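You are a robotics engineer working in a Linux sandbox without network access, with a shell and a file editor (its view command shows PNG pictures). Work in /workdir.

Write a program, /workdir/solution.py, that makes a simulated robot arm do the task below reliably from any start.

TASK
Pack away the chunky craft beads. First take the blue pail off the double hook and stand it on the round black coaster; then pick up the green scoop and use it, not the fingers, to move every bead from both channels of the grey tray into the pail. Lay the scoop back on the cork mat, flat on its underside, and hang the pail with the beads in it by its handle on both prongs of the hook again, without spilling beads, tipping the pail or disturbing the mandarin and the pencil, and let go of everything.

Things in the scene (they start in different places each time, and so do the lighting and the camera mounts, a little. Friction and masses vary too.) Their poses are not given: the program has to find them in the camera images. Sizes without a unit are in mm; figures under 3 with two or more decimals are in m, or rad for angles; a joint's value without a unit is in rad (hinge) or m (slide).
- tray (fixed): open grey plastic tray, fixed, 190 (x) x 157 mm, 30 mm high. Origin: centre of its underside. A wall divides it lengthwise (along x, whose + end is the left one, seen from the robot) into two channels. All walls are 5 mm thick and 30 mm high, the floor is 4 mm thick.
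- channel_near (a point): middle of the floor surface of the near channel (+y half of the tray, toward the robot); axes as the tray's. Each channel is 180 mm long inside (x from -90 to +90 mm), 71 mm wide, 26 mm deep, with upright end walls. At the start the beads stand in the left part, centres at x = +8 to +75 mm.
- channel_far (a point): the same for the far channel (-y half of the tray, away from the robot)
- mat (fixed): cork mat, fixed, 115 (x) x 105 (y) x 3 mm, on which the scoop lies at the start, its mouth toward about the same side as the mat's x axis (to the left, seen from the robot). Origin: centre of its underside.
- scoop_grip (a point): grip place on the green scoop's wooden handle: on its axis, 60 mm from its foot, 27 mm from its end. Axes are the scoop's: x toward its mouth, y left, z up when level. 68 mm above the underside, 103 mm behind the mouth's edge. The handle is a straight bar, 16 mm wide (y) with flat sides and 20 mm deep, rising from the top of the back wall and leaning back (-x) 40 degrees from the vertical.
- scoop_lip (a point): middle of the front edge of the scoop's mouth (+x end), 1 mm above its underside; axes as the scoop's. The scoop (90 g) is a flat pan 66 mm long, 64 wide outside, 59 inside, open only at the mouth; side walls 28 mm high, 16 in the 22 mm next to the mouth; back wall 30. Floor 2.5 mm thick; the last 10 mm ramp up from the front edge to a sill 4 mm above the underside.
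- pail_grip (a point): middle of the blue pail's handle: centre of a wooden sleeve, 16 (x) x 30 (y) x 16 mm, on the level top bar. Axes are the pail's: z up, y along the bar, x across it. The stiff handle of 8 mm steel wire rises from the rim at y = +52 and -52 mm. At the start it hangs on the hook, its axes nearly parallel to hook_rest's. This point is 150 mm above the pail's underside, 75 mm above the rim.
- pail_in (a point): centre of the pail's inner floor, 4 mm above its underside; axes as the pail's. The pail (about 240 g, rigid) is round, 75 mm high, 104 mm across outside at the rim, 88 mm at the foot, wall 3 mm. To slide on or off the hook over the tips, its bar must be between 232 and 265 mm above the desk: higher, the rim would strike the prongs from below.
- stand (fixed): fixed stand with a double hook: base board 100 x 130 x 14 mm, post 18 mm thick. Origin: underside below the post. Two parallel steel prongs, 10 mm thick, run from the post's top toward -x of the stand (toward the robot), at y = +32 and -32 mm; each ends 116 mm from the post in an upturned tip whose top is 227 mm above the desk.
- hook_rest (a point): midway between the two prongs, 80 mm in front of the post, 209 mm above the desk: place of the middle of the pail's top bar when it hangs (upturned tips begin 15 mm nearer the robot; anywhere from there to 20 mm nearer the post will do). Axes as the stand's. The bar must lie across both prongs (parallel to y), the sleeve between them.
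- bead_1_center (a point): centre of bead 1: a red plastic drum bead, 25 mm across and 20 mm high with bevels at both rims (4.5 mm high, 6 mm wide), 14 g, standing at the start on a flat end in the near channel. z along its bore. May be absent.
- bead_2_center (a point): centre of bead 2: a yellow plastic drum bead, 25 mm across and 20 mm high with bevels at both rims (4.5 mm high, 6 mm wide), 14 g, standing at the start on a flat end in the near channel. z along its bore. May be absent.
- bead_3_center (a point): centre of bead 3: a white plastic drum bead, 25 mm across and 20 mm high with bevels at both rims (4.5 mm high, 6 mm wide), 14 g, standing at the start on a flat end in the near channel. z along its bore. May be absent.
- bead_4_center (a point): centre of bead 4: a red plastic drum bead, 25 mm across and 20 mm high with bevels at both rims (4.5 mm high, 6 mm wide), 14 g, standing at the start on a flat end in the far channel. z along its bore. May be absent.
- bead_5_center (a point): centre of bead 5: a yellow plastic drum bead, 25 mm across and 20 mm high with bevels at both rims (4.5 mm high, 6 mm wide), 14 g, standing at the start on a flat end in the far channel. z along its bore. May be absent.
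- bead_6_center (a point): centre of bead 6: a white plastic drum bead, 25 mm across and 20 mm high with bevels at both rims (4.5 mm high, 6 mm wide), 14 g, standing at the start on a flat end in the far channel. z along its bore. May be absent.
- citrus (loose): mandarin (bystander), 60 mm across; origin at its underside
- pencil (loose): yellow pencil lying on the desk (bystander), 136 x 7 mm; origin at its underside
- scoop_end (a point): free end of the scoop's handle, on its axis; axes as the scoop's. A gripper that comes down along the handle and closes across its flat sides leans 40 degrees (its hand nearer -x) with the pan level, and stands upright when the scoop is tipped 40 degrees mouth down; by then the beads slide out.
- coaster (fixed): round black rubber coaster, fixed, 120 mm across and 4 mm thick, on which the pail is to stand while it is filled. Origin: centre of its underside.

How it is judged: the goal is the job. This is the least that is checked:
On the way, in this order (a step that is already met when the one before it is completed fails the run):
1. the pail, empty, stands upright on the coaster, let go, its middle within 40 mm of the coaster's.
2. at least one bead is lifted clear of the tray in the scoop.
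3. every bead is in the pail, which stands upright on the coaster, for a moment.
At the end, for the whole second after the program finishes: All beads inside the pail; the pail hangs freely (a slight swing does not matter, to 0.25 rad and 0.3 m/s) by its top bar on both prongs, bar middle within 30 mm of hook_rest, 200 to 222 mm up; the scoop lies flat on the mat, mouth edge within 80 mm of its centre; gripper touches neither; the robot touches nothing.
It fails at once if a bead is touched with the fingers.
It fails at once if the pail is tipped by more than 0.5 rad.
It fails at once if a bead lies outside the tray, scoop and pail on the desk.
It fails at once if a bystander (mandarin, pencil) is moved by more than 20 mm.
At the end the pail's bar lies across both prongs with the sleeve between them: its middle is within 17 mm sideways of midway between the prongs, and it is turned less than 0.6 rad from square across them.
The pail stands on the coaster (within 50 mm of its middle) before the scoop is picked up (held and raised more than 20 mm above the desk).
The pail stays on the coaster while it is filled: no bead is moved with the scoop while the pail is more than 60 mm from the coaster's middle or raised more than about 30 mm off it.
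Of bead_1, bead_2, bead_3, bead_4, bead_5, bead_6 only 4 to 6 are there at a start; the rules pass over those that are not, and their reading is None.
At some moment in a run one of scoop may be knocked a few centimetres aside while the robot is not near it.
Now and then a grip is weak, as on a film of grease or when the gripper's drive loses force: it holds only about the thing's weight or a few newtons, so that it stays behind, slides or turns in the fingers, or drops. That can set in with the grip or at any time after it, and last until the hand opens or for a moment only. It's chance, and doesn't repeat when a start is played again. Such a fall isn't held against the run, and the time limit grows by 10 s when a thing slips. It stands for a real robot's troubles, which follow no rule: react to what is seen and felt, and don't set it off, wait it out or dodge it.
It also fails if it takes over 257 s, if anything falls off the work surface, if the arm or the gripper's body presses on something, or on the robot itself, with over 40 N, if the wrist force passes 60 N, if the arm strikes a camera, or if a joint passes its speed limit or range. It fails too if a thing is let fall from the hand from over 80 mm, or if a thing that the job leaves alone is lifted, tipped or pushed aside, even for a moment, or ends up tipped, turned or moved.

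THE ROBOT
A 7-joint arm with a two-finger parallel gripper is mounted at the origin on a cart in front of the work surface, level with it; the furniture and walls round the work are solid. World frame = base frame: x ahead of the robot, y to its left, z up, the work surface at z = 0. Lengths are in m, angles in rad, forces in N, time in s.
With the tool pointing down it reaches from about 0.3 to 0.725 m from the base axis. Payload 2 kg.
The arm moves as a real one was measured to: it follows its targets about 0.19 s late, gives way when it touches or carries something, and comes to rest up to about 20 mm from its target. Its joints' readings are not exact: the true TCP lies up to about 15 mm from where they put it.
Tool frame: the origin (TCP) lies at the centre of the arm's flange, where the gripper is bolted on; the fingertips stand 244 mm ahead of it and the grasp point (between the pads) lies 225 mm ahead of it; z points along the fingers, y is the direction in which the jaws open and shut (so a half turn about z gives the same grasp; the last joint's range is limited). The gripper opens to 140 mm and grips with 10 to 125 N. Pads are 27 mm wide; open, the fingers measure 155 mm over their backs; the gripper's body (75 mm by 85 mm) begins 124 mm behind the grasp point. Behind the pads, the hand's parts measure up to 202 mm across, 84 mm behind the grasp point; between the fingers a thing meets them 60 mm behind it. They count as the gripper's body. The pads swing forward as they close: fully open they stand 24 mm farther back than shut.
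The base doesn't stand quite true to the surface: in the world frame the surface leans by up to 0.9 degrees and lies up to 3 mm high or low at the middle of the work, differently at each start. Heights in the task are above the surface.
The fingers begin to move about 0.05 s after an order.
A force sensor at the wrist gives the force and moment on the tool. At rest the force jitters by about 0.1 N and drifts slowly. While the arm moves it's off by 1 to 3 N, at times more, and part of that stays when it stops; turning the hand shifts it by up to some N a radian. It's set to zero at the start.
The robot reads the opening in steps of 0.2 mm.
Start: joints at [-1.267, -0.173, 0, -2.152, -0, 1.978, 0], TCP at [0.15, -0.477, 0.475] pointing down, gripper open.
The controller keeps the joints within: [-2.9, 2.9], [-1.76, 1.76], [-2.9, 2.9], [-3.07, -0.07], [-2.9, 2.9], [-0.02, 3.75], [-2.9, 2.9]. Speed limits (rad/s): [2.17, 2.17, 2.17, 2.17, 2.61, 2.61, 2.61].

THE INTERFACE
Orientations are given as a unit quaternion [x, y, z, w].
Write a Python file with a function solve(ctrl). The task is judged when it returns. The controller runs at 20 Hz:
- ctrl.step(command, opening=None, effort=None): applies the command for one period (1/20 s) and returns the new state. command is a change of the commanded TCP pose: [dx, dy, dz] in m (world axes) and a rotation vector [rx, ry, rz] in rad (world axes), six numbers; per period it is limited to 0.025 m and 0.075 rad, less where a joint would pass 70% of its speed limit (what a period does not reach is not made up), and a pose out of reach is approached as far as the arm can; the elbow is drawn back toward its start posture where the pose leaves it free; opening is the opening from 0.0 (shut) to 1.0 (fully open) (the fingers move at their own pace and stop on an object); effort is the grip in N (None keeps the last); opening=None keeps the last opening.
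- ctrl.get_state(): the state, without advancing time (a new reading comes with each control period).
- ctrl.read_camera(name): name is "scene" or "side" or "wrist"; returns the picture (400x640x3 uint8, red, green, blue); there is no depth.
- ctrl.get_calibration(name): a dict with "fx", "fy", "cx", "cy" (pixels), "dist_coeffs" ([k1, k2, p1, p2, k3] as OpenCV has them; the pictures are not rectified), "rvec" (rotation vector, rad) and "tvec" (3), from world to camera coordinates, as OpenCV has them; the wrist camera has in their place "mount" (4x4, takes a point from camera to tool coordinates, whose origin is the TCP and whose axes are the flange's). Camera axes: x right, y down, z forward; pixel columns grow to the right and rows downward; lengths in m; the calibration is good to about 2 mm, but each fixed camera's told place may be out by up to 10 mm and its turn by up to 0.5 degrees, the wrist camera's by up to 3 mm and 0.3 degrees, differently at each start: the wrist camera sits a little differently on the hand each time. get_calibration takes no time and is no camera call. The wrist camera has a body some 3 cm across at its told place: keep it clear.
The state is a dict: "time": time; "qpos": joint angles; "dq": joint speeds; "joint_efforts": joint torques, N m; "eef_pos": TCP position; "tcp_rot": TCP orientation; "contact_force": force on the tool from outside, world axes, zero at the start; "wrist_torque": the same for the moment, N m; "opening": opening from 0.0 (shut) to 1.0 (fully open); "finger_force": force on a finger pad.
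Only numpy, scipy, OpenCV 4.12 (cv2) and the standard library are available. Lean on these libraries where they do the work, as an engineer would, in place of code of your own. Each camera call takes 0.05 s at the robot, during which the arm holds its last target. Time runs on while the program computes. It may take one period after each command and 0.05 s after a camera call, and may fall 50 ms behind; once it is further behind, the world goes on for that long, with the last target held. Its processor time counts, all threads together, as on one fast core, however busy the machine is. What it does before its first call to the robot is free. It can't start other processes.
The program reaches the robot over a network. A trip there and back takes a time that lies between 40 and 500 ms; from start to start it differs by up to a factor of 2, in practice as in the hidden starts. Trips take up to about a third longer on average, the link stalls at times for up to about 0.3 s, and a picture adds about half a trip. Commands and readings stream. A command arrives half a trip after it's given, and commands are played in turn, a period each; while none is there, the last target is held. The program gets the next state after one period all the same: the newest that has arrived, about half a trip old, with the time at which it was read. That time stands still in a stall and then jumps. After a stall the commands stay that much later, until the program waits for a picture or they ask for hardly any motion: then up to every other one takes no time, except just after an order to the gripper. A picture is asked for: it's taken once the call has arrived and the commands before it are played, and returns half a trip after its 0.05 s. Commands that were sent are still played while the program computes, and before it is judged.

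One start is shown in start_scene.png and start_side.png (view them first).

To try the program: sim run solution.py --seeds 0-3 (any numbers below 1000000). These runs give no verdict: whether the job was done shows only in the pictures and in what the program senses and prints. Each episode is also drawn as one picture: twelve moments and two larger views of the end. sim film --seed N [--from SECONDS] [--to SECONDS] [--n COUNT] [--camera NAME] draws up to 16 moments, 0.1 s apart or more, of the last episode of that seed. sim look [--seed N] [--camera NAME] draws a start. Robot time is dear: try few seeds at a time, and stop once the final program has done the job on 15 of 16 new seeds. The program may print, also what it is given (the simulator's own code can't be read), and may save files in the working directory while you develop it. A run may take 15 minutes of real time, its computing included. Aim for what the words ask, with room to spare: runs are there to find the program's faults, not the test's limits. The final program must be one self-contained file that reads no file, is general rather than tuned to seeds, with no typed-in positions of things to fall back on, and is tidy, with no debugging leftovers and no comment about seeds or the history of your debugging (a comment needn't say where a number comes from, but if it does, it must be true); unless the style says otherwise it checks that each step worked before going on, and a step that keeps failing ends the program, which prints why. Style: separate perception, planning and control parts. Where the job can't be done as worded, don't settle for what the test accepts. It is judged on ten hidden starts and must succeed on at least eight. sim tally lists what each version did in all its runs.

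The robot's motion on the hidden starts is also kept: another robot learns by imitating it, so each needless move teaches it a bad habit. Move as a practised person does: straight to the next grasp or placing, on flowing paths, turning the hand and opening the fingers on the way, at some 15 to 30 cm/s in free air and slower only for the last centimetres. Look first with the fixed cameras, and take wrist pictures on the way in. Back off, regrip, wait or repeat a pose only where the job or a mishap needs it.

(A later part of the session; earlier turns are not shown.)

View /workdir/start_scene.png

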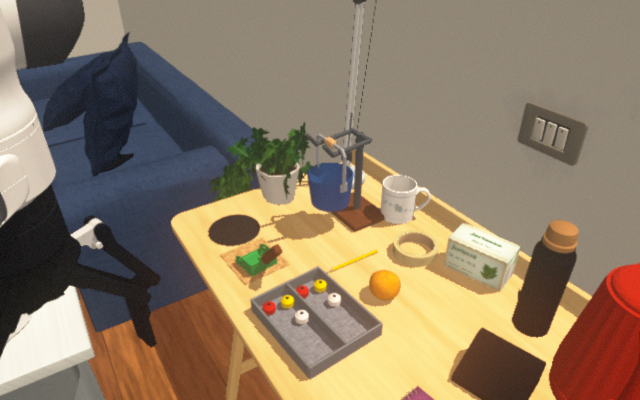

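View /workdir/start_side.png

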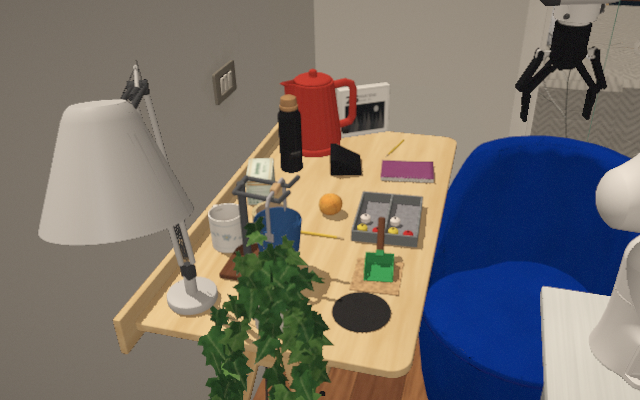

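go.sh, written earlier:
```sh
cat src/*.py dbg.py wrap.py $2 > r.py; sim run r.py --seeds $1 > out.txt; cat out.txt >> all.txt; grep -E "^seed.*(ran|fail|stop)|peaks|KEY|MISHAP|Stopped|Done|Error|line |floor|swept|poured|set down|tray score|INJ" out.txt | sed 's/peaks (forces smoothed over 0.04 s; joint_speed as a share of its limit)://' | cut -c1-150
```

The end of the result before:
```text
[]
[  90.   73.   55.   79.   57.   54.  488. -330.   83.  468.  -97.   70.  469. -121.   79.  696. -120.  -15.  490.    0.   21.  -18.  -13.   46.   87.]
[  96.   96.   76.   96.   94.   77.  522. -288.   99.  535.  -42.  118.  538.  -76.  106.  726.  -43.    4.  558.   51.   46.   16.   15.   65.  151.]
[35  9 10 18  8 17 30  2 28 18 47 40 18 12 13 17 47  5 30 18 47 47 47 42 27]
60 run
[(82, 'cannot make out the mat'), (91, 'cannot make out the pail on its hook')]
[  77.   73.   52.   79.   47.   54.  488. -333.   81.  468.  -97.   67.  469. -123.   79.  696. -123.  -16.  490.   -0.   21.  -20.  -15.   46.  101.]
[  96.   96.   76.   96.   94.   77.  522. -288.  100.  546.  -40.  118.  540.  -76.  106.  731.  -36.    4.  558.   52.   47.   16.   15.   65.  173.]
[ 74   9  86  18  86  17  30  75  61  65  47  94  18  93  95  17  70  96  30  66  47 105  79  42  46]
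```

```bash
cd /workdir && cat src/0_head.py src/1_perception.py
```

```bash
cd /workdir && cat p8.py p9.py go.sh lib.py; OMP_NUM_THREADS=1 python3 p9.py 82,91
```

```text
"""Pack the beads: pail to the coaster, beads into it with the scoop, everything back.

Parts: geometry helpers, perception (edge models fitted to the pictures), control
(smooth paths for a soft arm with joint friction), planning (poses and paths), and
the job itself, which checks each step and recovers from slips and knocks.
Lengths are in m and poses are 4x4 matrices, unless said otherwise.
"""
from collections import deque, namedtuple
from contextlib import suppress
from itertools import product

import cv2
import numpy as np
from scipy.spatial import ConvexHull
from scipy.spatial.transform import Rotation

MM = 1e-3
DEG = np.pi / 180


class Failure(Exception):
    """The job cannot go on."""


class Mishap(Exception):
    """A step has gone wrong in a way that another try may mend."""


class NotSeen(Mishap):
    """A thing was not found in a picture."""


# ======================================================================= geometry

def pose(x=0.0, y=0.0, z=0.0, yaw=0.0, pitch=0.0, roll=0.0):
    """Pose from a position and z-y-x angles; a positive pitch lowers the x axis."""
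    T = np.eye(4)
    T[:3, :3] = Rotation.from_euler("ZYX", [yaw, pitch, roll]).as_matrix()
    T[:3, 3] = x, y, z
    return T


def from_vector(v):
    """Pose from a position and a rotation vector."""
    T = np.eye(4)
    T[:3, :3] = cv2.Rodrigues(np.array(v[3:], float))[0]
    T[:3, 3] = v[:3]
    return T


def difference(A, B):
    """Shift and rotation vector, in the parent's axes, that take pose B to pose A."""
    return np.r_[A[:3, 3] - B[:3, 3], Rotation.from_matrix(A[:3, :3] @ B[:3, :3].T).as_rotvec()]


def displaced(T, v):
    """Pose T shifted and turned about its own origin by v, in the parent's axes."""
    out = from_vector(v)
    out[:3, :3] = out[:3, :3] @ T[:3, :3]
    out[:3, 3] += T[:3, 3]
    return out


def raised(T, height):
    return pose(z=height) @ T


def at_height(T, z):
    return raised(T, z - T[2, 3])


def transform(T, points):
    return np.asarray(points, float) @ T[:3, :3].T + T[:3, 3]


def yaw_of(T):
    return np.arctan2(T[1, 0], T[0, 0])


def tilt_of(T):
    return np.arccos(np.clip(T[2, 2], -1, 1))


def levelled(T):
    return pose(*T[:3, 3], yaw=yaw_of(T))


inv = np.linalg.inv
norm = np.linalg.norm


# ===================================================================== perception

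class Shape:
    """A thing's edges, round bars and convex solids, given in mm in its own frame."""

    def __init__(self, spacing=5.0):
        self.spacing = spacing
        self.points, self.tangents = np.zeros((0, 3)), np.zeros((0, 3))
        self.radii = np.zeros(0)  # signed offset from a bar's axis to its outline
        self.solids = []

    def _add(self, points, tangents, radii=0.0):
        self.points = np.vstack([self.points, points * MM])
        self.tangents = np.vstack([self.tangents, np.broadcast_to(tangents, points.shape)])
        self.radii = np.r_[self.radii, np.broadcast_to(radii, len(points)) * MM]

    def line(self, a, b, radii=(0, 0)):
        a, b = np.array(a, float), np.array(b, float)
        count = max(1, round(norm(b - a) / self.spacing))
        u = (np.arange(count) + 0.5) / count
        self._add(a + np.outer(u, b - a), (b - a) / norm(b - a), np.interp(u, [0, 1], radii))

    def chain(self, *points):
        for a, b in zip(points, points[1:]):
            self.line(a, b)

    def rectangle(self, x0, x1, y0, y1, z):
        self.chain((x0, y0, z), (x1, y0, z), (x1, y1, z), (x0, y1, z), (x0, y0, z))

    def circle(self, radius, z):
        a = np.linspace(0, 2 * np.pi, round(2 * np.pi * radius / self.spacing), endpoint=False)
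        self._add(np.c_[radius * np.cos(a), radius * np.sin(a), z + 0 * a], np.c_[-np.sin(a), np.cos(a), 0 * a])

    def solid(self, points):
        planes = np.unique(ConvexHull(np.array(points, float) * MM).equations.round(6), axis=0)
        self.solids.append(planes + [0, 0, 0, 0.4 * MM])

    def block(self, xs, ys, zs):
        self.solid(list(product(xs, ys, zs)))

    def bar(self, a, b, radius, end_radius=None):
        radii = np.array([radius, end_radius or radius])
        self.line(a, b, radii)
        self.line(a, b, -radii)
        u, v = np.linalg.svd([np.subtract(b, a)])[2][1:]
        angles = np.linspace(0, 2 * np.pi, 12 if radius > 20 else 6, endpoint=False)
        self.solid([p + r * (u * np.cos(t) + v * np.sin(t)) for p, r in zip((a, b), radii) for t in angles])

    def include(self, other, offset=(0, 0, 0)):
        self._add((other.points + offset) / MM, other.tangents, other.radii / MM)
        self.solids += [np.c_[p[:, :3], p[:, 3] - p[:, :3] @ offset] for p in other.solids]
        return self

    def hides(self, eye, points):
        """Which points a solid hides from the eye (all in the shape's frame)."""
        hidden = np.zeros(len(points), bool)
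        for planes in self.solids:
            at_point = points @ planes[:, :3].T + planes[:, 3]
            slope = planes[:, :3] @ eye + planes[:, 3] - at_point + 1e-12
            crossing = -at_point / slope
            enter = np.where(slope < 0, crossing, 0).max(1).clip(0)
            hidden |= enter < np.where(slope > 0, crossing, 1).min(1).clip(None, 1)
        return hidden

    def outline(self, T, view, others=()):
        """Edge points seen in a view, in the shape's frame, and their normals in the picture."""
        eye = transform(inv(T), view.eye)
        across = np.cross(self.tangents, eye - self.points)
        points = self.points + across * (self.radii / (norm(across, axis=1) + 1e-9))[:, None]
        world = transform(T, points)
        beyond = (eye - points) / norm(eye - points, axis=1, keepdims=True)
        seen = ~self.hides(eye, points) & ~((self.radii != 0) & self.hides(eye, points - 0.006 * beyond))
        for shape, place in (*others, *view.obstacles):
            seen &= ~shape.hides(transform(inv(place), view.eye), transform(inv(place), world))
        pixels = view.project(world)
        along = view.project(transform(T, points + MM * self.tangents)) - pixels
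        length = norm(along, axis=1)
        seen &= view.contains(pixels) & (length > 0.3 * np.median(length))
        return points[seen], (along[:, ::-1] * [1, -1])[seen] / length[seen, None]


def tray_shape():
    s = Shape(7)
    s.rectangle(-95, 95, -78.5, 78.5, 30)
    s.rectangle(-95, 95, -78.5, 78.5, 0)
    for x, y in product((-95, 95), (-78.5, 78.5)):
        s.line((x, y, 0), (x, y, 30))
    for z, side in product((4, 30), (-1, 1)):
        s.rectangle(-90, 90, 2.5 * side, 73.5 * side, z)
    s.block((-95, 95), (-78.5, 78.5), (0, 4))
    for x in (-95, 90):
        s.block((x, x + 5), (-78.5, 78.5), (0, 30))
    for y in (-78.5, -2.5, 73.5):
        s.block((-95, 95), (y, y + 5), (0, 30))
    return s


def scoop_shape():
    """Origin: on the underside, below the middle of the mouth's edge."""
    s = Shape(3)
    s.line((0, -32, 1), (0, 32, 1))
    s.line((-66, -32, 0), (-66, 32, 0))
    s.block((-66, -2), (-32, 32), (0, 2.5))
    s.block((-66, -63.5), (-32, 32), (0, 30))
    for side in (-1, 1):
        wall = [(-6, 0), (-6, 16), (-24, 28), (-66, 28), (-66, 0)]
        s.chain(*[(x, 32 * side, z) for x, z in wall + [(0, 0)]])
        s.solid([(x, y * side, z) for x, z in wall for y in (29.5, 32)])
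        s.line((-66, 32 * side, 30), (-66, 11 * side, 30))
    s.spacing = 4
    foot, axis, depth = np.array([-64.4, 0, 22]), np.array([-.643, 0, .766]), np.array([.766, 0, .643])
    corners = [foot + 6.5 * face * depth + [0, 4.5 * side, 0] for face, side in product((-1, 1), (-1, 1))]
    for corner in corners:
        s.line(corner + 20 * axis, corner + 84 * axis, (3.5, 3.5))
        s.line(corner + 20 * axis, corner + 84 * axis, (-3.5, -3.5))
    rounding = [3.5 * (np.cos(a) * depth + [0, np.sin(a), 0]) for a in np.arange(8) * np.pi / 4]
    s.solid([corner + r + length * axis for corner, r, length in product(corners, rounding, (-5, 87))])
    return s


def pail_handle_shape():
    s = Shape(5)
    s.bar((0, -14, 150), (0, 14, 150), 8.5)
    for side in (-1, 1):
        s.line((-6, 15 * side, 150), (6, 15 * side, 150))
        s.bar((0, 15 * side, 150), (0, 41 * side, 150), 4)
        s.bar((0, 41 * side, 150), (0, 52 * side, 138), 4)
        s.bar((0, 52 * side, 138), (0, 52 * side, 78), 4)
    return s


def pail_shape():
    s = pail_handle_shape()
    s.circle(51.3, 75)
    s.circle(44, 0)
    s.bar((0, 0, 0), (0, 0, 75), 44, 51.3)
    return s


def stand_shape():
    s = Shape(6)
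    s.rectangle(-55, 45, -65, 65, 14)
    s.rectangle(-55, 45, -65, 65, 0)
    s.block((-55, 45), (-65, 65), (0, 14))
    s.bar((0, 0, 14), (0, 0, 195), 9)
    s.spacing = 3
    s.bar((0, -32, 200), (0, 32, 200), 6)
    for y in (-32, 32):
        s.bar((0, y, 200), (-100, y, 200), 5)
        s.bar((-100, y, 200), (-120, y, 222), 5)
    return s


def coaster_shape():
    s = Shape(5)
    s.circle(60, 3)
    return s


def mat_shape():
    s = Shape(4)
    s.rectangle(-57.5, 57.5, -52.5, 52.5, 3)
    return s


def hand_shape(width):
    """What the fingers hide from the wrist camera at a given opening, in the tool frame."""
    s = Shape()
    half, tip = width / MM / 2, 246 - 24 * (width / 0.14) ** 2
    for side in (-1, 1):
        pad = list(product((-15, 15), (side * (half - 1.5), side * (half + 10)), (tip, tip - 65)))
        s.solid(pad)
        s.solid(list(product((-20, 20), (side * (half + 4), side * (half + 30)), (tip - 55,)))
                + list(product((-24, 24), (0, side * 70), (105,))))
    return s


TRAY, SCOOP, PAIL, STAND = tray_shape(), scoop_shape(), pail_shape(), stand_shape()
COASTER, MAT, PAIL_HANDLE = coaster_shape(), mat_shape(), pail_handle_shape()
HANGING = pose(x=-0.080, z=0.059)  # the pail in the stand's frame
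PAIL_ON_STAND = Shape().include(PAIL).include(STAND, -HANGING[:3, 3])


class View:
    """A picture, freed of distortion, and the camera that took it."""

    def __init__(self, picture, calibration, placement, obstacles=()):
        c = calibration
        self.focal, self.centre = np.array([c["fx"], c["fy"]]), np.array([c["cx"], c["cy"]])
        K = np.array([[c["fx"], 0, c["cx"]], [0, c["fy"], c["cy"]], [0, 0, 1]])
        maps = cv2.initUndistortRectifyMap(K, np.array(c["dist_coeffs"]), None, K, picture.shape[1::-1], cv2.CV_32FC1)
        picture = cv2.remap(picture, *maps, cv2.INTER_CUBIC, borderMode=cv2.BORDER_REPLICATE)
        self.colour = cv2.GaussianBlur(picture.astype(np.float32), (0, 0), 0.6)
        self.dx = cv2.Scharr(self.colour, -1, 1, 0, scale=1 / 32)
        self.dy = cv2.Scharr(self.colour, -1, 0, 1, scale=1 / 32)
        self.eye, self.from_world = placement[:3, 3], inv(placement)
        self.obstacles = obstacles
        self._edge_maps = None

    def shift(self, offset):
        """Correct the camera's place."""
        self.eye, self.from_world = self.eye + offset, self.from_world @ pose(*-offset)

    def project(self, points):
        p = transform(self.from_world, points)
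        return p[..., :2] / np.maximum(p[..., 2:], 0.02) * self.focal + self.centre

    def contains(self, pixels):
        return ((pixels > 3) & (pixels < np.array(self.colour.shape[1::-1]) - 4)).all(-1)

    def sample(self, pixels, image=None):
        return cv2.remap(self.colour if image is None else image, pixels.astype(np.float32), None, cv2.INTER_LINEAR)

    def edge_maps(self):
        """For eight directions, how near each pixel is to an edge that faces that way."""
        if self._edge_maps is None:
            gx, gy = edge_contrast(self.dx, self.colour), edge_contrast(self.dy, self.colour)
            xx, xy, yy = (cv2.transform(a * b, np.ones((1, 3))) for a, b in ((gx, gx), (gx, gy), (gy, gy)))
            total = xx + yy + 1e-9
            strength = total / (total + 0.1)
            cos2, sin2 = (xx - yy) / total, 2 * xy / total
            self._edge_maps = np.array([
                cv2.GaussianBlur(strength * np.maximum(cos2 * float(np.cos(a)) + sin2 * float(np.sin(a)), 0) ** 3, (0, 0), 1.4)
                for a in np.arange(8) * np.pi / 4])
        return self._edge_maps


def edge_contrast(gradient, colour):
    """Gradient scaled so that a clear edge gives 1; a change of hue counts more than a shadow."""
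    level = cv2.transform(colour, np.ones((3, 3))) + 45
    shading = cv2.transform(gradient, np.ones((3, 3))) / level
    return 40 * (gradient - shading * (colour + 15)) / level + 3.5 * shading


def search(shape, views, guesses, reach, turn, lift, others, count=5):
    """Distinct poses near the guesses (+-reach, +-turn, +-lift) whose outlines lie best on edges."""
    def span(half, stride):
        return np.arange(-round(half / stride), round(half / stride) + 1) * stride

    pixel = min(norm(view.eye - guesses[0][:3, 3]) / view.focal[0] for view in views)
    step = min(3.2 * pixel, 5 * MM)
    shifts = np.array(list(product(span(reach, step), span(reach, step), span(lift, 2.5 * step))), np.float32)
    angles = span(turn, 1.3 * step / norm(shape.points[:, :2], axis=1).max())
    found = []
    for guess, (i, angle) in product(guesses, enumerate(angles)):
        T = displaced(guess, [0, 0, 0, 0, 0, angle])
        if i % 4 == 0:
            outlines = [shape.outline(T, view, others) for view in views]
        score, total = np.zeros(len(shifts)), 10
        for view, (points, normals) in zip(views, outlines):
            every = max(1, len(points) // 70)
            facing = np.round(np.arctan2(normals[::every, 1], normals[::every, 0]) * 8 / np.pi).astype(int) % 8
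            centre = transform(view.from_world @ T, points[::every]).astype(np.float32).T
            p = centre[:, None] + (view.from_world[:3, :3].astype(np.float32) @ shifts.T)[:, :, None]
            maps = view.edge_maps()
            u, v = ((p[k] / p[2] * float(view.focal[k]) + float(view.centre[k] + 0.5)).astype(np.int32)
                    .clip(0, maps.shape[2 - k] - 1) for k in (0, 1))
            score += maps[facing, v, u].sum(1)
            total += len(facing)
        found += [(score[k] / total, T, shifts[k]) for k in np.argsort(-score)[:2 * count]]
    chosen, marks = [], []
    for _, T, shift in sorted(found, key=lambda f: -f[0]):
        T = displaced(T, np.r_[shift, 0, 0, 0])
        mark = transform(T, shape.points[::20])
        if all(norm(mark - other, axis=1).max() > 1.8 * step for other in marks):
            chosen.append(T)
            marks.append(mark)
            if len(chosen) == count:
                break
    return chosen


def nearest_edges(view, pixels, normals, window):
    """Along each normal, the distance to the likeliest edge within reach, and its strength."""
    s = np.arange(-np.ceil(1.5 * window) - 1, np.ceil(1.5 * window) + 1.1, 0.5)
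    line = pixels[:, None] + s[None, :, None] * normals[:, None]
    dx, dy = view.sample(line, view.dx), view.sample(line, view.dy)
    across = (dx * normals[:, :1, None] + dy * normals[:, 1:, None]).astype(np.float32)
    size = norm(across, axis=2)
    aligned = size ** 2 / ((dx ** 2 + dy ** 2).sum(2) + 1e-6)
    strength = np.log1p(norm(edge_contrast(across, view.sample(line)), axis=2) * 1.7) * aligned ** 2
    peak = (size[:, 1:-1] > size[:, :-2]) & (size[:, 1:-1] >= size[:, 2:])
    strength[:, 1:-1] *= peak
    k = 1 + np.argmax((strength * np.exp(-0.5 * (s / window) ** 2))[:, 1:-1], axis=1)
    rows = np.arange(len(k))
    before, at, after = size[rows, k - 1], size[rows, k], size[rows, k + 1]
    fraction = np.clip((after - before) / np.maximum(4 * at - 2 * before - 2 * after, 1e-6), -0.5, 0.5)
    return s[k] + 0.5 * fraction, strength[rows, k]


Fit = namedtuple("Fit", "pose support merit")


def refine(shape, views, guess, sigma, others=(), pivot=np.eye(4), windows=(3, 3, 2, 2, 1.5, 1.5, 1.5)):
    """Fit a pose to the edges near a guess.

    sigma says how far the guess is trusted, in the shape's axes (three in mm, three in degrees).
    Returns the pose and the share of the outline that lies on edges.
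    """
    sigma = np.array(sigma) * np.repeat([MM, DEG], 3)
    T, support, merit = guess, 0.0, 0.0
    to_pivot = inv(pivot)
    for i, window in enumerate(windows):
        if i % 4 == 0:
            outlines = [shape.outline(T, view, others) for view in views]
        rows, gaps, strengths = [], [], []
        for view, (points, normals) in zip(views, outlines):
            if len(points) == 0:
                continue
            pixels = view.project(transform(T, points))
            gap, strength = nearest_edges(view, pixels, normals, window)
            rows.append(np.array([((view.project(transform(T @ pivot @ from_vector(d) @ to_pivot, points)) - pixels) * normals).sum(1)
                                  for d in 1e-4 * np.eye(6)]).T / 1e-4)
            gaps.append(gap)
            strengths.append(strength)
        if not rows:
            break
        A, gap, strength = np.vstack(rows), np.concatenate(gaps), np.concatenate(strengths)
        moved, change = difference(inv(guess @ pivot) @ T @ pivot, np.eye(4)), np.zeros(6)
        for _ in range(3):
            weight = 0.2 * strength / (1 + ((gap - A @ change) / (0.6 * window)) ** 2) ** 2
            change = np.linalg.solve(A.T * weight @ A + np.diag(sigma ** -2), A.T @ (weight * gap) - moved / sigma ** 2)
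        T = T @ pivot @ from_vector(change) @ to_pivot
        left = abs(gap - A @ change)
        support = np.sum((left < 1.2) & (strength > 0.35)) / (len(gap) + 3)
        merit = np.sum(np.sqrt(strength) * np.exp(-0.5 * left ** 2)) / (len(gap) + 3)
    return Fit(T, support, merit)


# Colour tests, on red-green-blue arrays.
def is_green(c):
    r, g, b = np.moveaxis(c, -1, 0)
    return (g > r + 5) & (2 * g - r - b > 0.3 * g + 10)


def is_blue(c):
    r, g, b = np.moveaxis(c, -1, 0)
    return (b > r + 8) & (b > g + 5)


def is_grey(c):
    return (c.max(-1) - c.min(-1) < 0.25 * c.max(-1) + 18) & (c.max(-1) > 45) & (c[..., 0] > 0.9 * c[..., 2])


def is_dark(c):
    return (c[..., 1] < 95) & (c[..., 0] > 0.9 * c[..., 2]) & (c[..., 0] > 0.85 * c[..., 1]) & (c[..., 0] < c[..., 2] + 55)


def is_desk(c):
    r, g, b = np.moveaxis(c, -1, 0)
    return (r > 1.25 * b) & (g > 0.68 * r) & (g < r) & (r > 70)


GRID_STEP = 5 * MM
GRID = np.stack(np.meshgrid(np.arange(0.2, 0.95, GRID_STEP), np.arange(-0.7, 0.7, GRID_STEP), indexing="ij"), -1)


def find_patches(name, views, test, height, radius, near=None):
    """Centres (x, y) of the likeliest round patches on the desk that pass a colour test in all views."""
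    plane = np.dstack([GRID, np.full(GRID.shape[:2], height)])
    colours = [view.sample(view.project(plane)) for view in views]
    inside = np.all([test(c) for c in colours], axis=0).astype(np.float32)
    desk = np.mean([is_desk(c) for c in colours], axis=0).astype(np.float32)
    half = round(1.7 * radius / GRID_STEP)
    distance = np.hypot(*np.mgrid[-half:half + 1, -half:half + 1]) * GRID_STEP
    disc, ring = 1.0 * (distance < radius), 1.0 * ((distance > 1.2 * radius) & (distance < 1.7 * radius))
    disc, ring = disc / disc.sum(), ring / ring.sum()
    filled = cv2.filter2D(inside, -1, disc)
    if near is not None:
        filled *= norm(GRID - near[:2, 3], axis=2) < 0.15
    score = filled * (filled > 0.2) * (0.1 + cv2.filter2D(desk, -1, ring)) * (1.2 - cv2.filter2D(inside, -1, ring))
    centres, cells, best = [], GRID[inside > 0], score.max()
    while len(centres) < 4 and score.max() > 0.4 * best > 0:
        centre = GRID[np.unravel_index(score.argmax(), score.shape)]
        score[norm(GRID - centre, axis=2) < 2 * radius] = 0
        for _ in range(3):
            centre = cells[norm(cells - centre, axis=1) < 1.4 * radius].mean(0)
        centres.append(centre)
    if not centres:
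        raise NotSeen(f"cannot see the {name}")
    return centres


LEFTWARD = 90 * DEG                 # the tray, the mat and the scoop point about this way
PAN_CENTRE, PAN_HEEL = pose(x=-0.033), pose(x=-0.066)
SCOOP_HANDLE = pose(-0.102, 0, 0.067)
PAIL_BAR = pose(z=0.150)
FROM_AFAR = (20, 20, 6, 0.5, 0.5, 10)
FROM_CLOSE = (20, 20, 20, 1, 1, 10)


def locate(name, shape, views, guess, reach, turn, lift=0.0, others=(), sigma=FROM_AFAR,
           least=0.45, count=4, pivot=np.eye(4)):
    """The best fit among the likeliest poses near a guess (or a list of guesses)."""
    starts = search(shape, views, guess if isinstance(guess, list) else [guess], reach, turn, lift, others, count)
    fit = max((refine(shape, views, start, sigma, others, pivot) for start in starts), key=lambda f: f.merit)
    DBG(name, shape, views, fit.pose, fit.support, others)
    if fit.support < least:
        raise NotSeen(f"cannot make out the {name}")
    return fit.pose


def survey(scene, side):
    """Poses of all things at the start, from the two fixed cameras."""
    both = [scene, side]
    coaster = [pose(*xy) for xy in find_patches("coaster", both, is_dark, 0.004, 0.058)]
    coaster = locate("coaster", COASTER, [scene], coaster, 0.02, 0, least=0.6)
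    side.shift(coaster[:3, 3] - locate("coaster", COASTER, [side], coaster, 0.035, 0, count=1)[:3, 3])
    desk = coaster[2, 3]
    tray = [pose(*xy, desk, LEFTWARD) for xy in find_patches("tray", both, is_grey, 0.02, 0.08)]
    tray = locate("tray", TRAY, both, tray, 0.03, 20 * DEG, least=0.35)
    tray = refine(TRAY, [scene], tray, FROM_AFAR).pose
    scoop = find_scoop(both, pose(z=desk + 0.003, yaw=LEFTWARD), anywhere=True)
    mat = locate("mat", MAT, both, raised(levelled(scoop) @ PAN_CENTRE, -0.003), 0.05, 30 * DEG, others=[(SCOOP, scoop)])
    pail = [pose(*xy, HANGING[2, 3]) for xy in find_patches("pail", [scene], is_blue, 0.1, 0.05)]
    pail = locate("pail on its hook", PAIL_ON_STAND, [scene], pail, 0.035, 30 * DEG, least=0.4)
    return dict(tray=tray, coaster=coaster, scoop=scoop, mat=mat, pail=pail)


def on_mat(scoop, mat):
    """Whether the whole pan lies on the mat."""
    corners = transform(inv(mat) @ scoop, list(product((-0.066, 0), (-0.032, 0.032), [0])))
    return bool((abs(corners[:, :2]) < [0.0575, 0.0525]).all())


def find_scoop(views, last, mat=None, anywhere=False):
    """The scoop lying on its underside, at the height of its last pose and not far from it.

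    Given the mat, it may also lie aslant on the mat's edge.
    """
    height = last[2, 3]
    centres = find_patches("scoop", views, is_green, height + 0.012, 0.03, None if anywhere else last)
    guesses = [pose(*xy, height, yaw_of(last)) @ inv(PAN_CENTRE) for xy in centres]
    flat = locate("scoop", SCOOP, views, guesses, 0.02, 50 * DEG, sigma=(20, 20, 1, 1, 1, 10), least=0.4)
    if mat is None or on_mat(flat, mat):
        return flat
    heel = at_height(levelled(flat) @ PAN_HEEL, height - 0.002)
    guesses = [heel @ pose(pitch=pitch * DEG) @ inv(PAN_HEEL) for pitch in (2, -2, -6, -10)]
    return locate("scoop", SCOOP, views, guesses, 0.008, 5 * DEG, sigma=(20, 20, 1, 2, 3, 10), count=8, pivot=PAN_HEEL)


def find_fallen_scoop(view, last):
    """The scoop after a fall: flat, askew on the tray or the pail, tipped back or on its side."""
    centre = find_patches("scoop", [view], is_green, last[2, 3] + 0.025, 0.028, last)[0]
    tilts = [(0.018, pitch, roll) for pitch, roll in product((-18, 0, 18, 36), (-22, 0, 22))]
    tilts += [(0.035, -53, 0), (0.035, -36, 0), (0.032, 0, -90), (0.032, 0, 90)]
    guesses = [pose(*centre, last[2, 3] + height, yaw_of(last), pitch * DEG, roll * DEG) @ inv(PAN_CENTRE)
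               for height, pitch, roll in tilts]
    return locate("fallen scoop", SCOOP, [view], guesses, 0.02, 45 * DEG, 0.02,
                  sigma=(10, 10, 6, 8, 8, 10), least=0.62, count=12)


def find_hung_pail(view, guess):
    """The pail on the hook, and the pose in which it would hang there in the middle."""
    both = locate("pail on its hook", PAIL_ON_STAND, [view], guess, 0.045, 6 * DEG, 0.02, sigma=FROM_CLOSE, least=0.4)
    stand = locate("hook", STAND, [view], both @ inv(HANGING), 0.01, 3 * DEG, 0, [(PAIL, both)], (10, 10, 3, 1, 1, 3), 0.4)
    pail = locate("pail", PAIL, [view], stand @ HANGING, 0.02, 8 * DEG, 0, [(STAND, stand)], (10, 10, 1, 1, 1, 5))
    along, _, up = (inv(stand) @ pail)[:3, 3]
    return pail, stand @ pose(along, 0, up)


def find_standing_pail(view, last):
    """The pail at the height of its last pose and not far from it: upright, or else leaning on something."""
    centre = find_patches("pail", [view], is_blue, last[2, 3] + 0.07, 0.045, last)[0]
    with suppress(NotSeen):
        return locate("pail", PAIL, [view], pose(*centre, last[2, 3], yaw_of(last)), 0.02, 90 * DEG,
                      sigma=(20, 20, 2, 1, 1, 10), least=0.58, count=8)
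    guesses = [pose(*centre, last[2, 3] + 0.08, yaw_of(last), pitch * DEG, roll * DEG) @ pose(z=-0.07)
               for pitch, roll in product((-22, -11, 0, 11, 22), repeat=2)]
    return locate("leaning pail", PAIL, [view], guesses, 0.012, 90 * DEG, sigma=(20, 20, 6, 6, 6, 10), least=0.5, count=12)


def find_held_scoop(view, expected, others=()):
    """The scoop in the fingers, between which it can turn about their axis and slide."""
    fit = max((refine(SCOOP, [view], expected @ pose(x=x * MM), (2, 3, 1, 0.5, 0.25, 1.5), others, SCOOP_HANDLE)
               for x in (-2.5, 0, 2.5)), key=lambda f: f.merit)
    if fit.support < 0.55:
        starts = [expected @ SCOOP_HANDLE @ pose(z=-slide, pitch=turn * DEG) @ inv(SCOOP_HANDLE)
                  for slide, turn in product((0, 0.01), range(-16, 60, 4))]
        fits = [refine(SCOOP, [view], T, (3, 3, 3, 0.5, 4, 1.5), others, SCOOP_HANDLE, (4, 3, 2, 1.5)) for T in starts]
        fit = max(fits + [fit], key=lambda f: f.merit)
    DBG('held', SCOOP, [view], fit.pose, fit.support, others)
    return fit


def beads_in_tray(view, tray):
    """Centres (tray frame) of round spots on the tray's floor that are coloured or brighter than it."""
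    cell = 2 * MM
    plane = np.stack(np.meshgrid(np.arange(-20, 56) * cell, np.arange(-48, 49) * cell, [0.019], indexing="ij"), -1)[:, :, 0]
    colour = cv2.GaussianBlur(view.sample(view.project(transform(tray, plane))), (0, 0), 1.5)
    floor = (abs(plane[..., 0] - 0.035) < 0.046) & (abs(abs(plane[..., 1]) - 0.038) < 0.026)
    light = colour.mean(2)
    warmth = (colour[..., 0] - colour[..., 2]) / (light + 30)
    coloured = (warmth - np.median(warmth[floor])) / 0.55
    ring = [np.roll(light, (round(9.5 * np.cos(a)), round(9.5 * np.sin(a))), (0, 1)) for a in np.arange(12) * np.pi / 6]
    white = np.log((light + 1) / (np.sort(ring, axis=0)[8] + 1)) / 0.22
    score = np.maximum(coloured, white) * floor
    LOG('tray score', score[:, :48].max(), score[:, 48:].max())
    centres = []
    while score.max() > 1:
        centres.append(plane[np.unravel_index(score.argmax(), score.shape)])
        score[norm(plane - centres[-1], axis=2) < 0.024] = 0
    return centres


def scoop_fill(view, scoop, pail=None):
    """About how many beads lie in the front of the scoop, from how much of its green they cover.

    What lies behind the pail's handle is left out.
    """
    cell = 1.5 * MM
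    plane = np.stack(np.meshgrid(np.arange(-24, -2) * cell, np.arange(-16, 17) * cell, [0.004]), -1)[:, :, 0]
    points = transform(scoop, plane)
    covered = ~is_green(view.sample(view.project(points)))
    if pail is not None:
        hidden = PAIL_HANDLE.hides(transform(inv(pail), view.eye), transform(inv(pail), points.reshape(-1, 3)))
        covered &= cv2.dilate(hidden.reshape(covered.shape).astype(np.uint8), np.ones((11, 11))) == 0
    return covered.sum() * cell ** 2 / (np.pi * 0.011 ** 2)


def fixed_view(picture, calibration):
    return View(picture, calibration, inv(from_vector(np.r_[calibration["tvec"], calibration["rvec"]])))


def wrist_view(picture, calibration, tcp, width):
    return View(picture, calibration, tcp @ calibration["mount"], [(hand_shape(width), tcp)])
```

```text
from lib import *
import multiprocessing as mp
D=load()
def f(i):
    d=D[i];n=len(FITS);v=fixed_view(d['scene'],d['scene_c'])
    t=time.process_time()
    try: w=survey(v,fixed_view(d['side'],d['side_c']))
    except Mishap as e: return i,str(e)
    return i,np.r_[[x[4]*100 for x in FITS[n:]],np.concatenate([fmt(w[k])[[0,1,3]] for k in('tray','scoop','mat','pail')]),fmt(w['coaster'])[:2],fmt(inv(w['mat'])@w['scoop'])[[0,1,3]],fmt(w["pail"])[2],(time.process_time()-t)*100]
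R=mp.Pool(4).map(f,range(len(D)));print([r for r in R if isinstance(r[1],str)]);A=np.array([r[1] for r in R if not isinstance(r[1],str)])
print(A.min(0).round(),A.max(0).round(),A.argmin(0),sep='\n')
from lib import *
D=load();ims=[]
for i in eval(sys.argv[1]):
    d=D[i];V=[fixed_view(d[n],d[n+'_c']) for n in('scene','side')];row=[]
    for v,t in zip(V*2,(is_dark,is_dark,is_green,is_green)):
        c=v.sample(v.project(np.dstack([GRID,np.full(GRID.shape[:2],.008)])))[20:130,60:200];m=t(c);c=c.astype(np.uint8);c2=c.copy();c2[m]=(255,0,255)
        row.append(cv2.resize(c2 if 1 else c,None,fx=2,fy=2,interpolation=0))
    row+=[cv2.resize(d['scene'][150:350,130:400],(297,220)),cv2.resize(d['side'][180:380,200:470],(297,220))]
    ims.append(np.hstack(row))
cv2.imwrite('pics/z.png',np.vstack(ims)[:,:,::-1])
cat src/*.py dbg.py wrap.py $2 > r.py; sim run r.py --seeds $1 > out.txt; cat out.txt >> all.txt; grep -E "^seed.*(ran|fail|stop)|peaks|KEY|MISHAP|Stopped|Done|Error|line |INJ$3" out.txt | sed 's/peaks (forces smoothed over 0.04 s; joint_speed as a share of its limit)://' | cut -c1-150
import pickle,glob,time,sys
exec(''.join(open(f).read() for f in sorted(glob.glob('src/*.py')))+open('dbg.py').read())
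np.set_printoptions(precision=1,suppress=True,linewidth=220);cv2.setNumThreads(1)
def load():
    fs=sorted(glob.glob('d/g_*.pkl'),key=lambda f:int(f.split('_')[1]))
    return [pickle.load(open(f,'rb')) for f in fs]
def tcp_of(s):
    T=np.eye(4);T[:3,:3]=Rotation.from_quat(s['tcp_rot']).as_matrix();T[:3,3]=s['eef_pos'];return T
def rec(k):
    S=pickle.load(open('d/r_%s.pkl'%k,'rb'));S['V']=[wrist_view(im,S['cal'][n],tcp_of(s),s['opening']*.14) if n=='wrist' else fixed_view(im,S['cal'][n]) for n,im,s in S['pics']];return S
```

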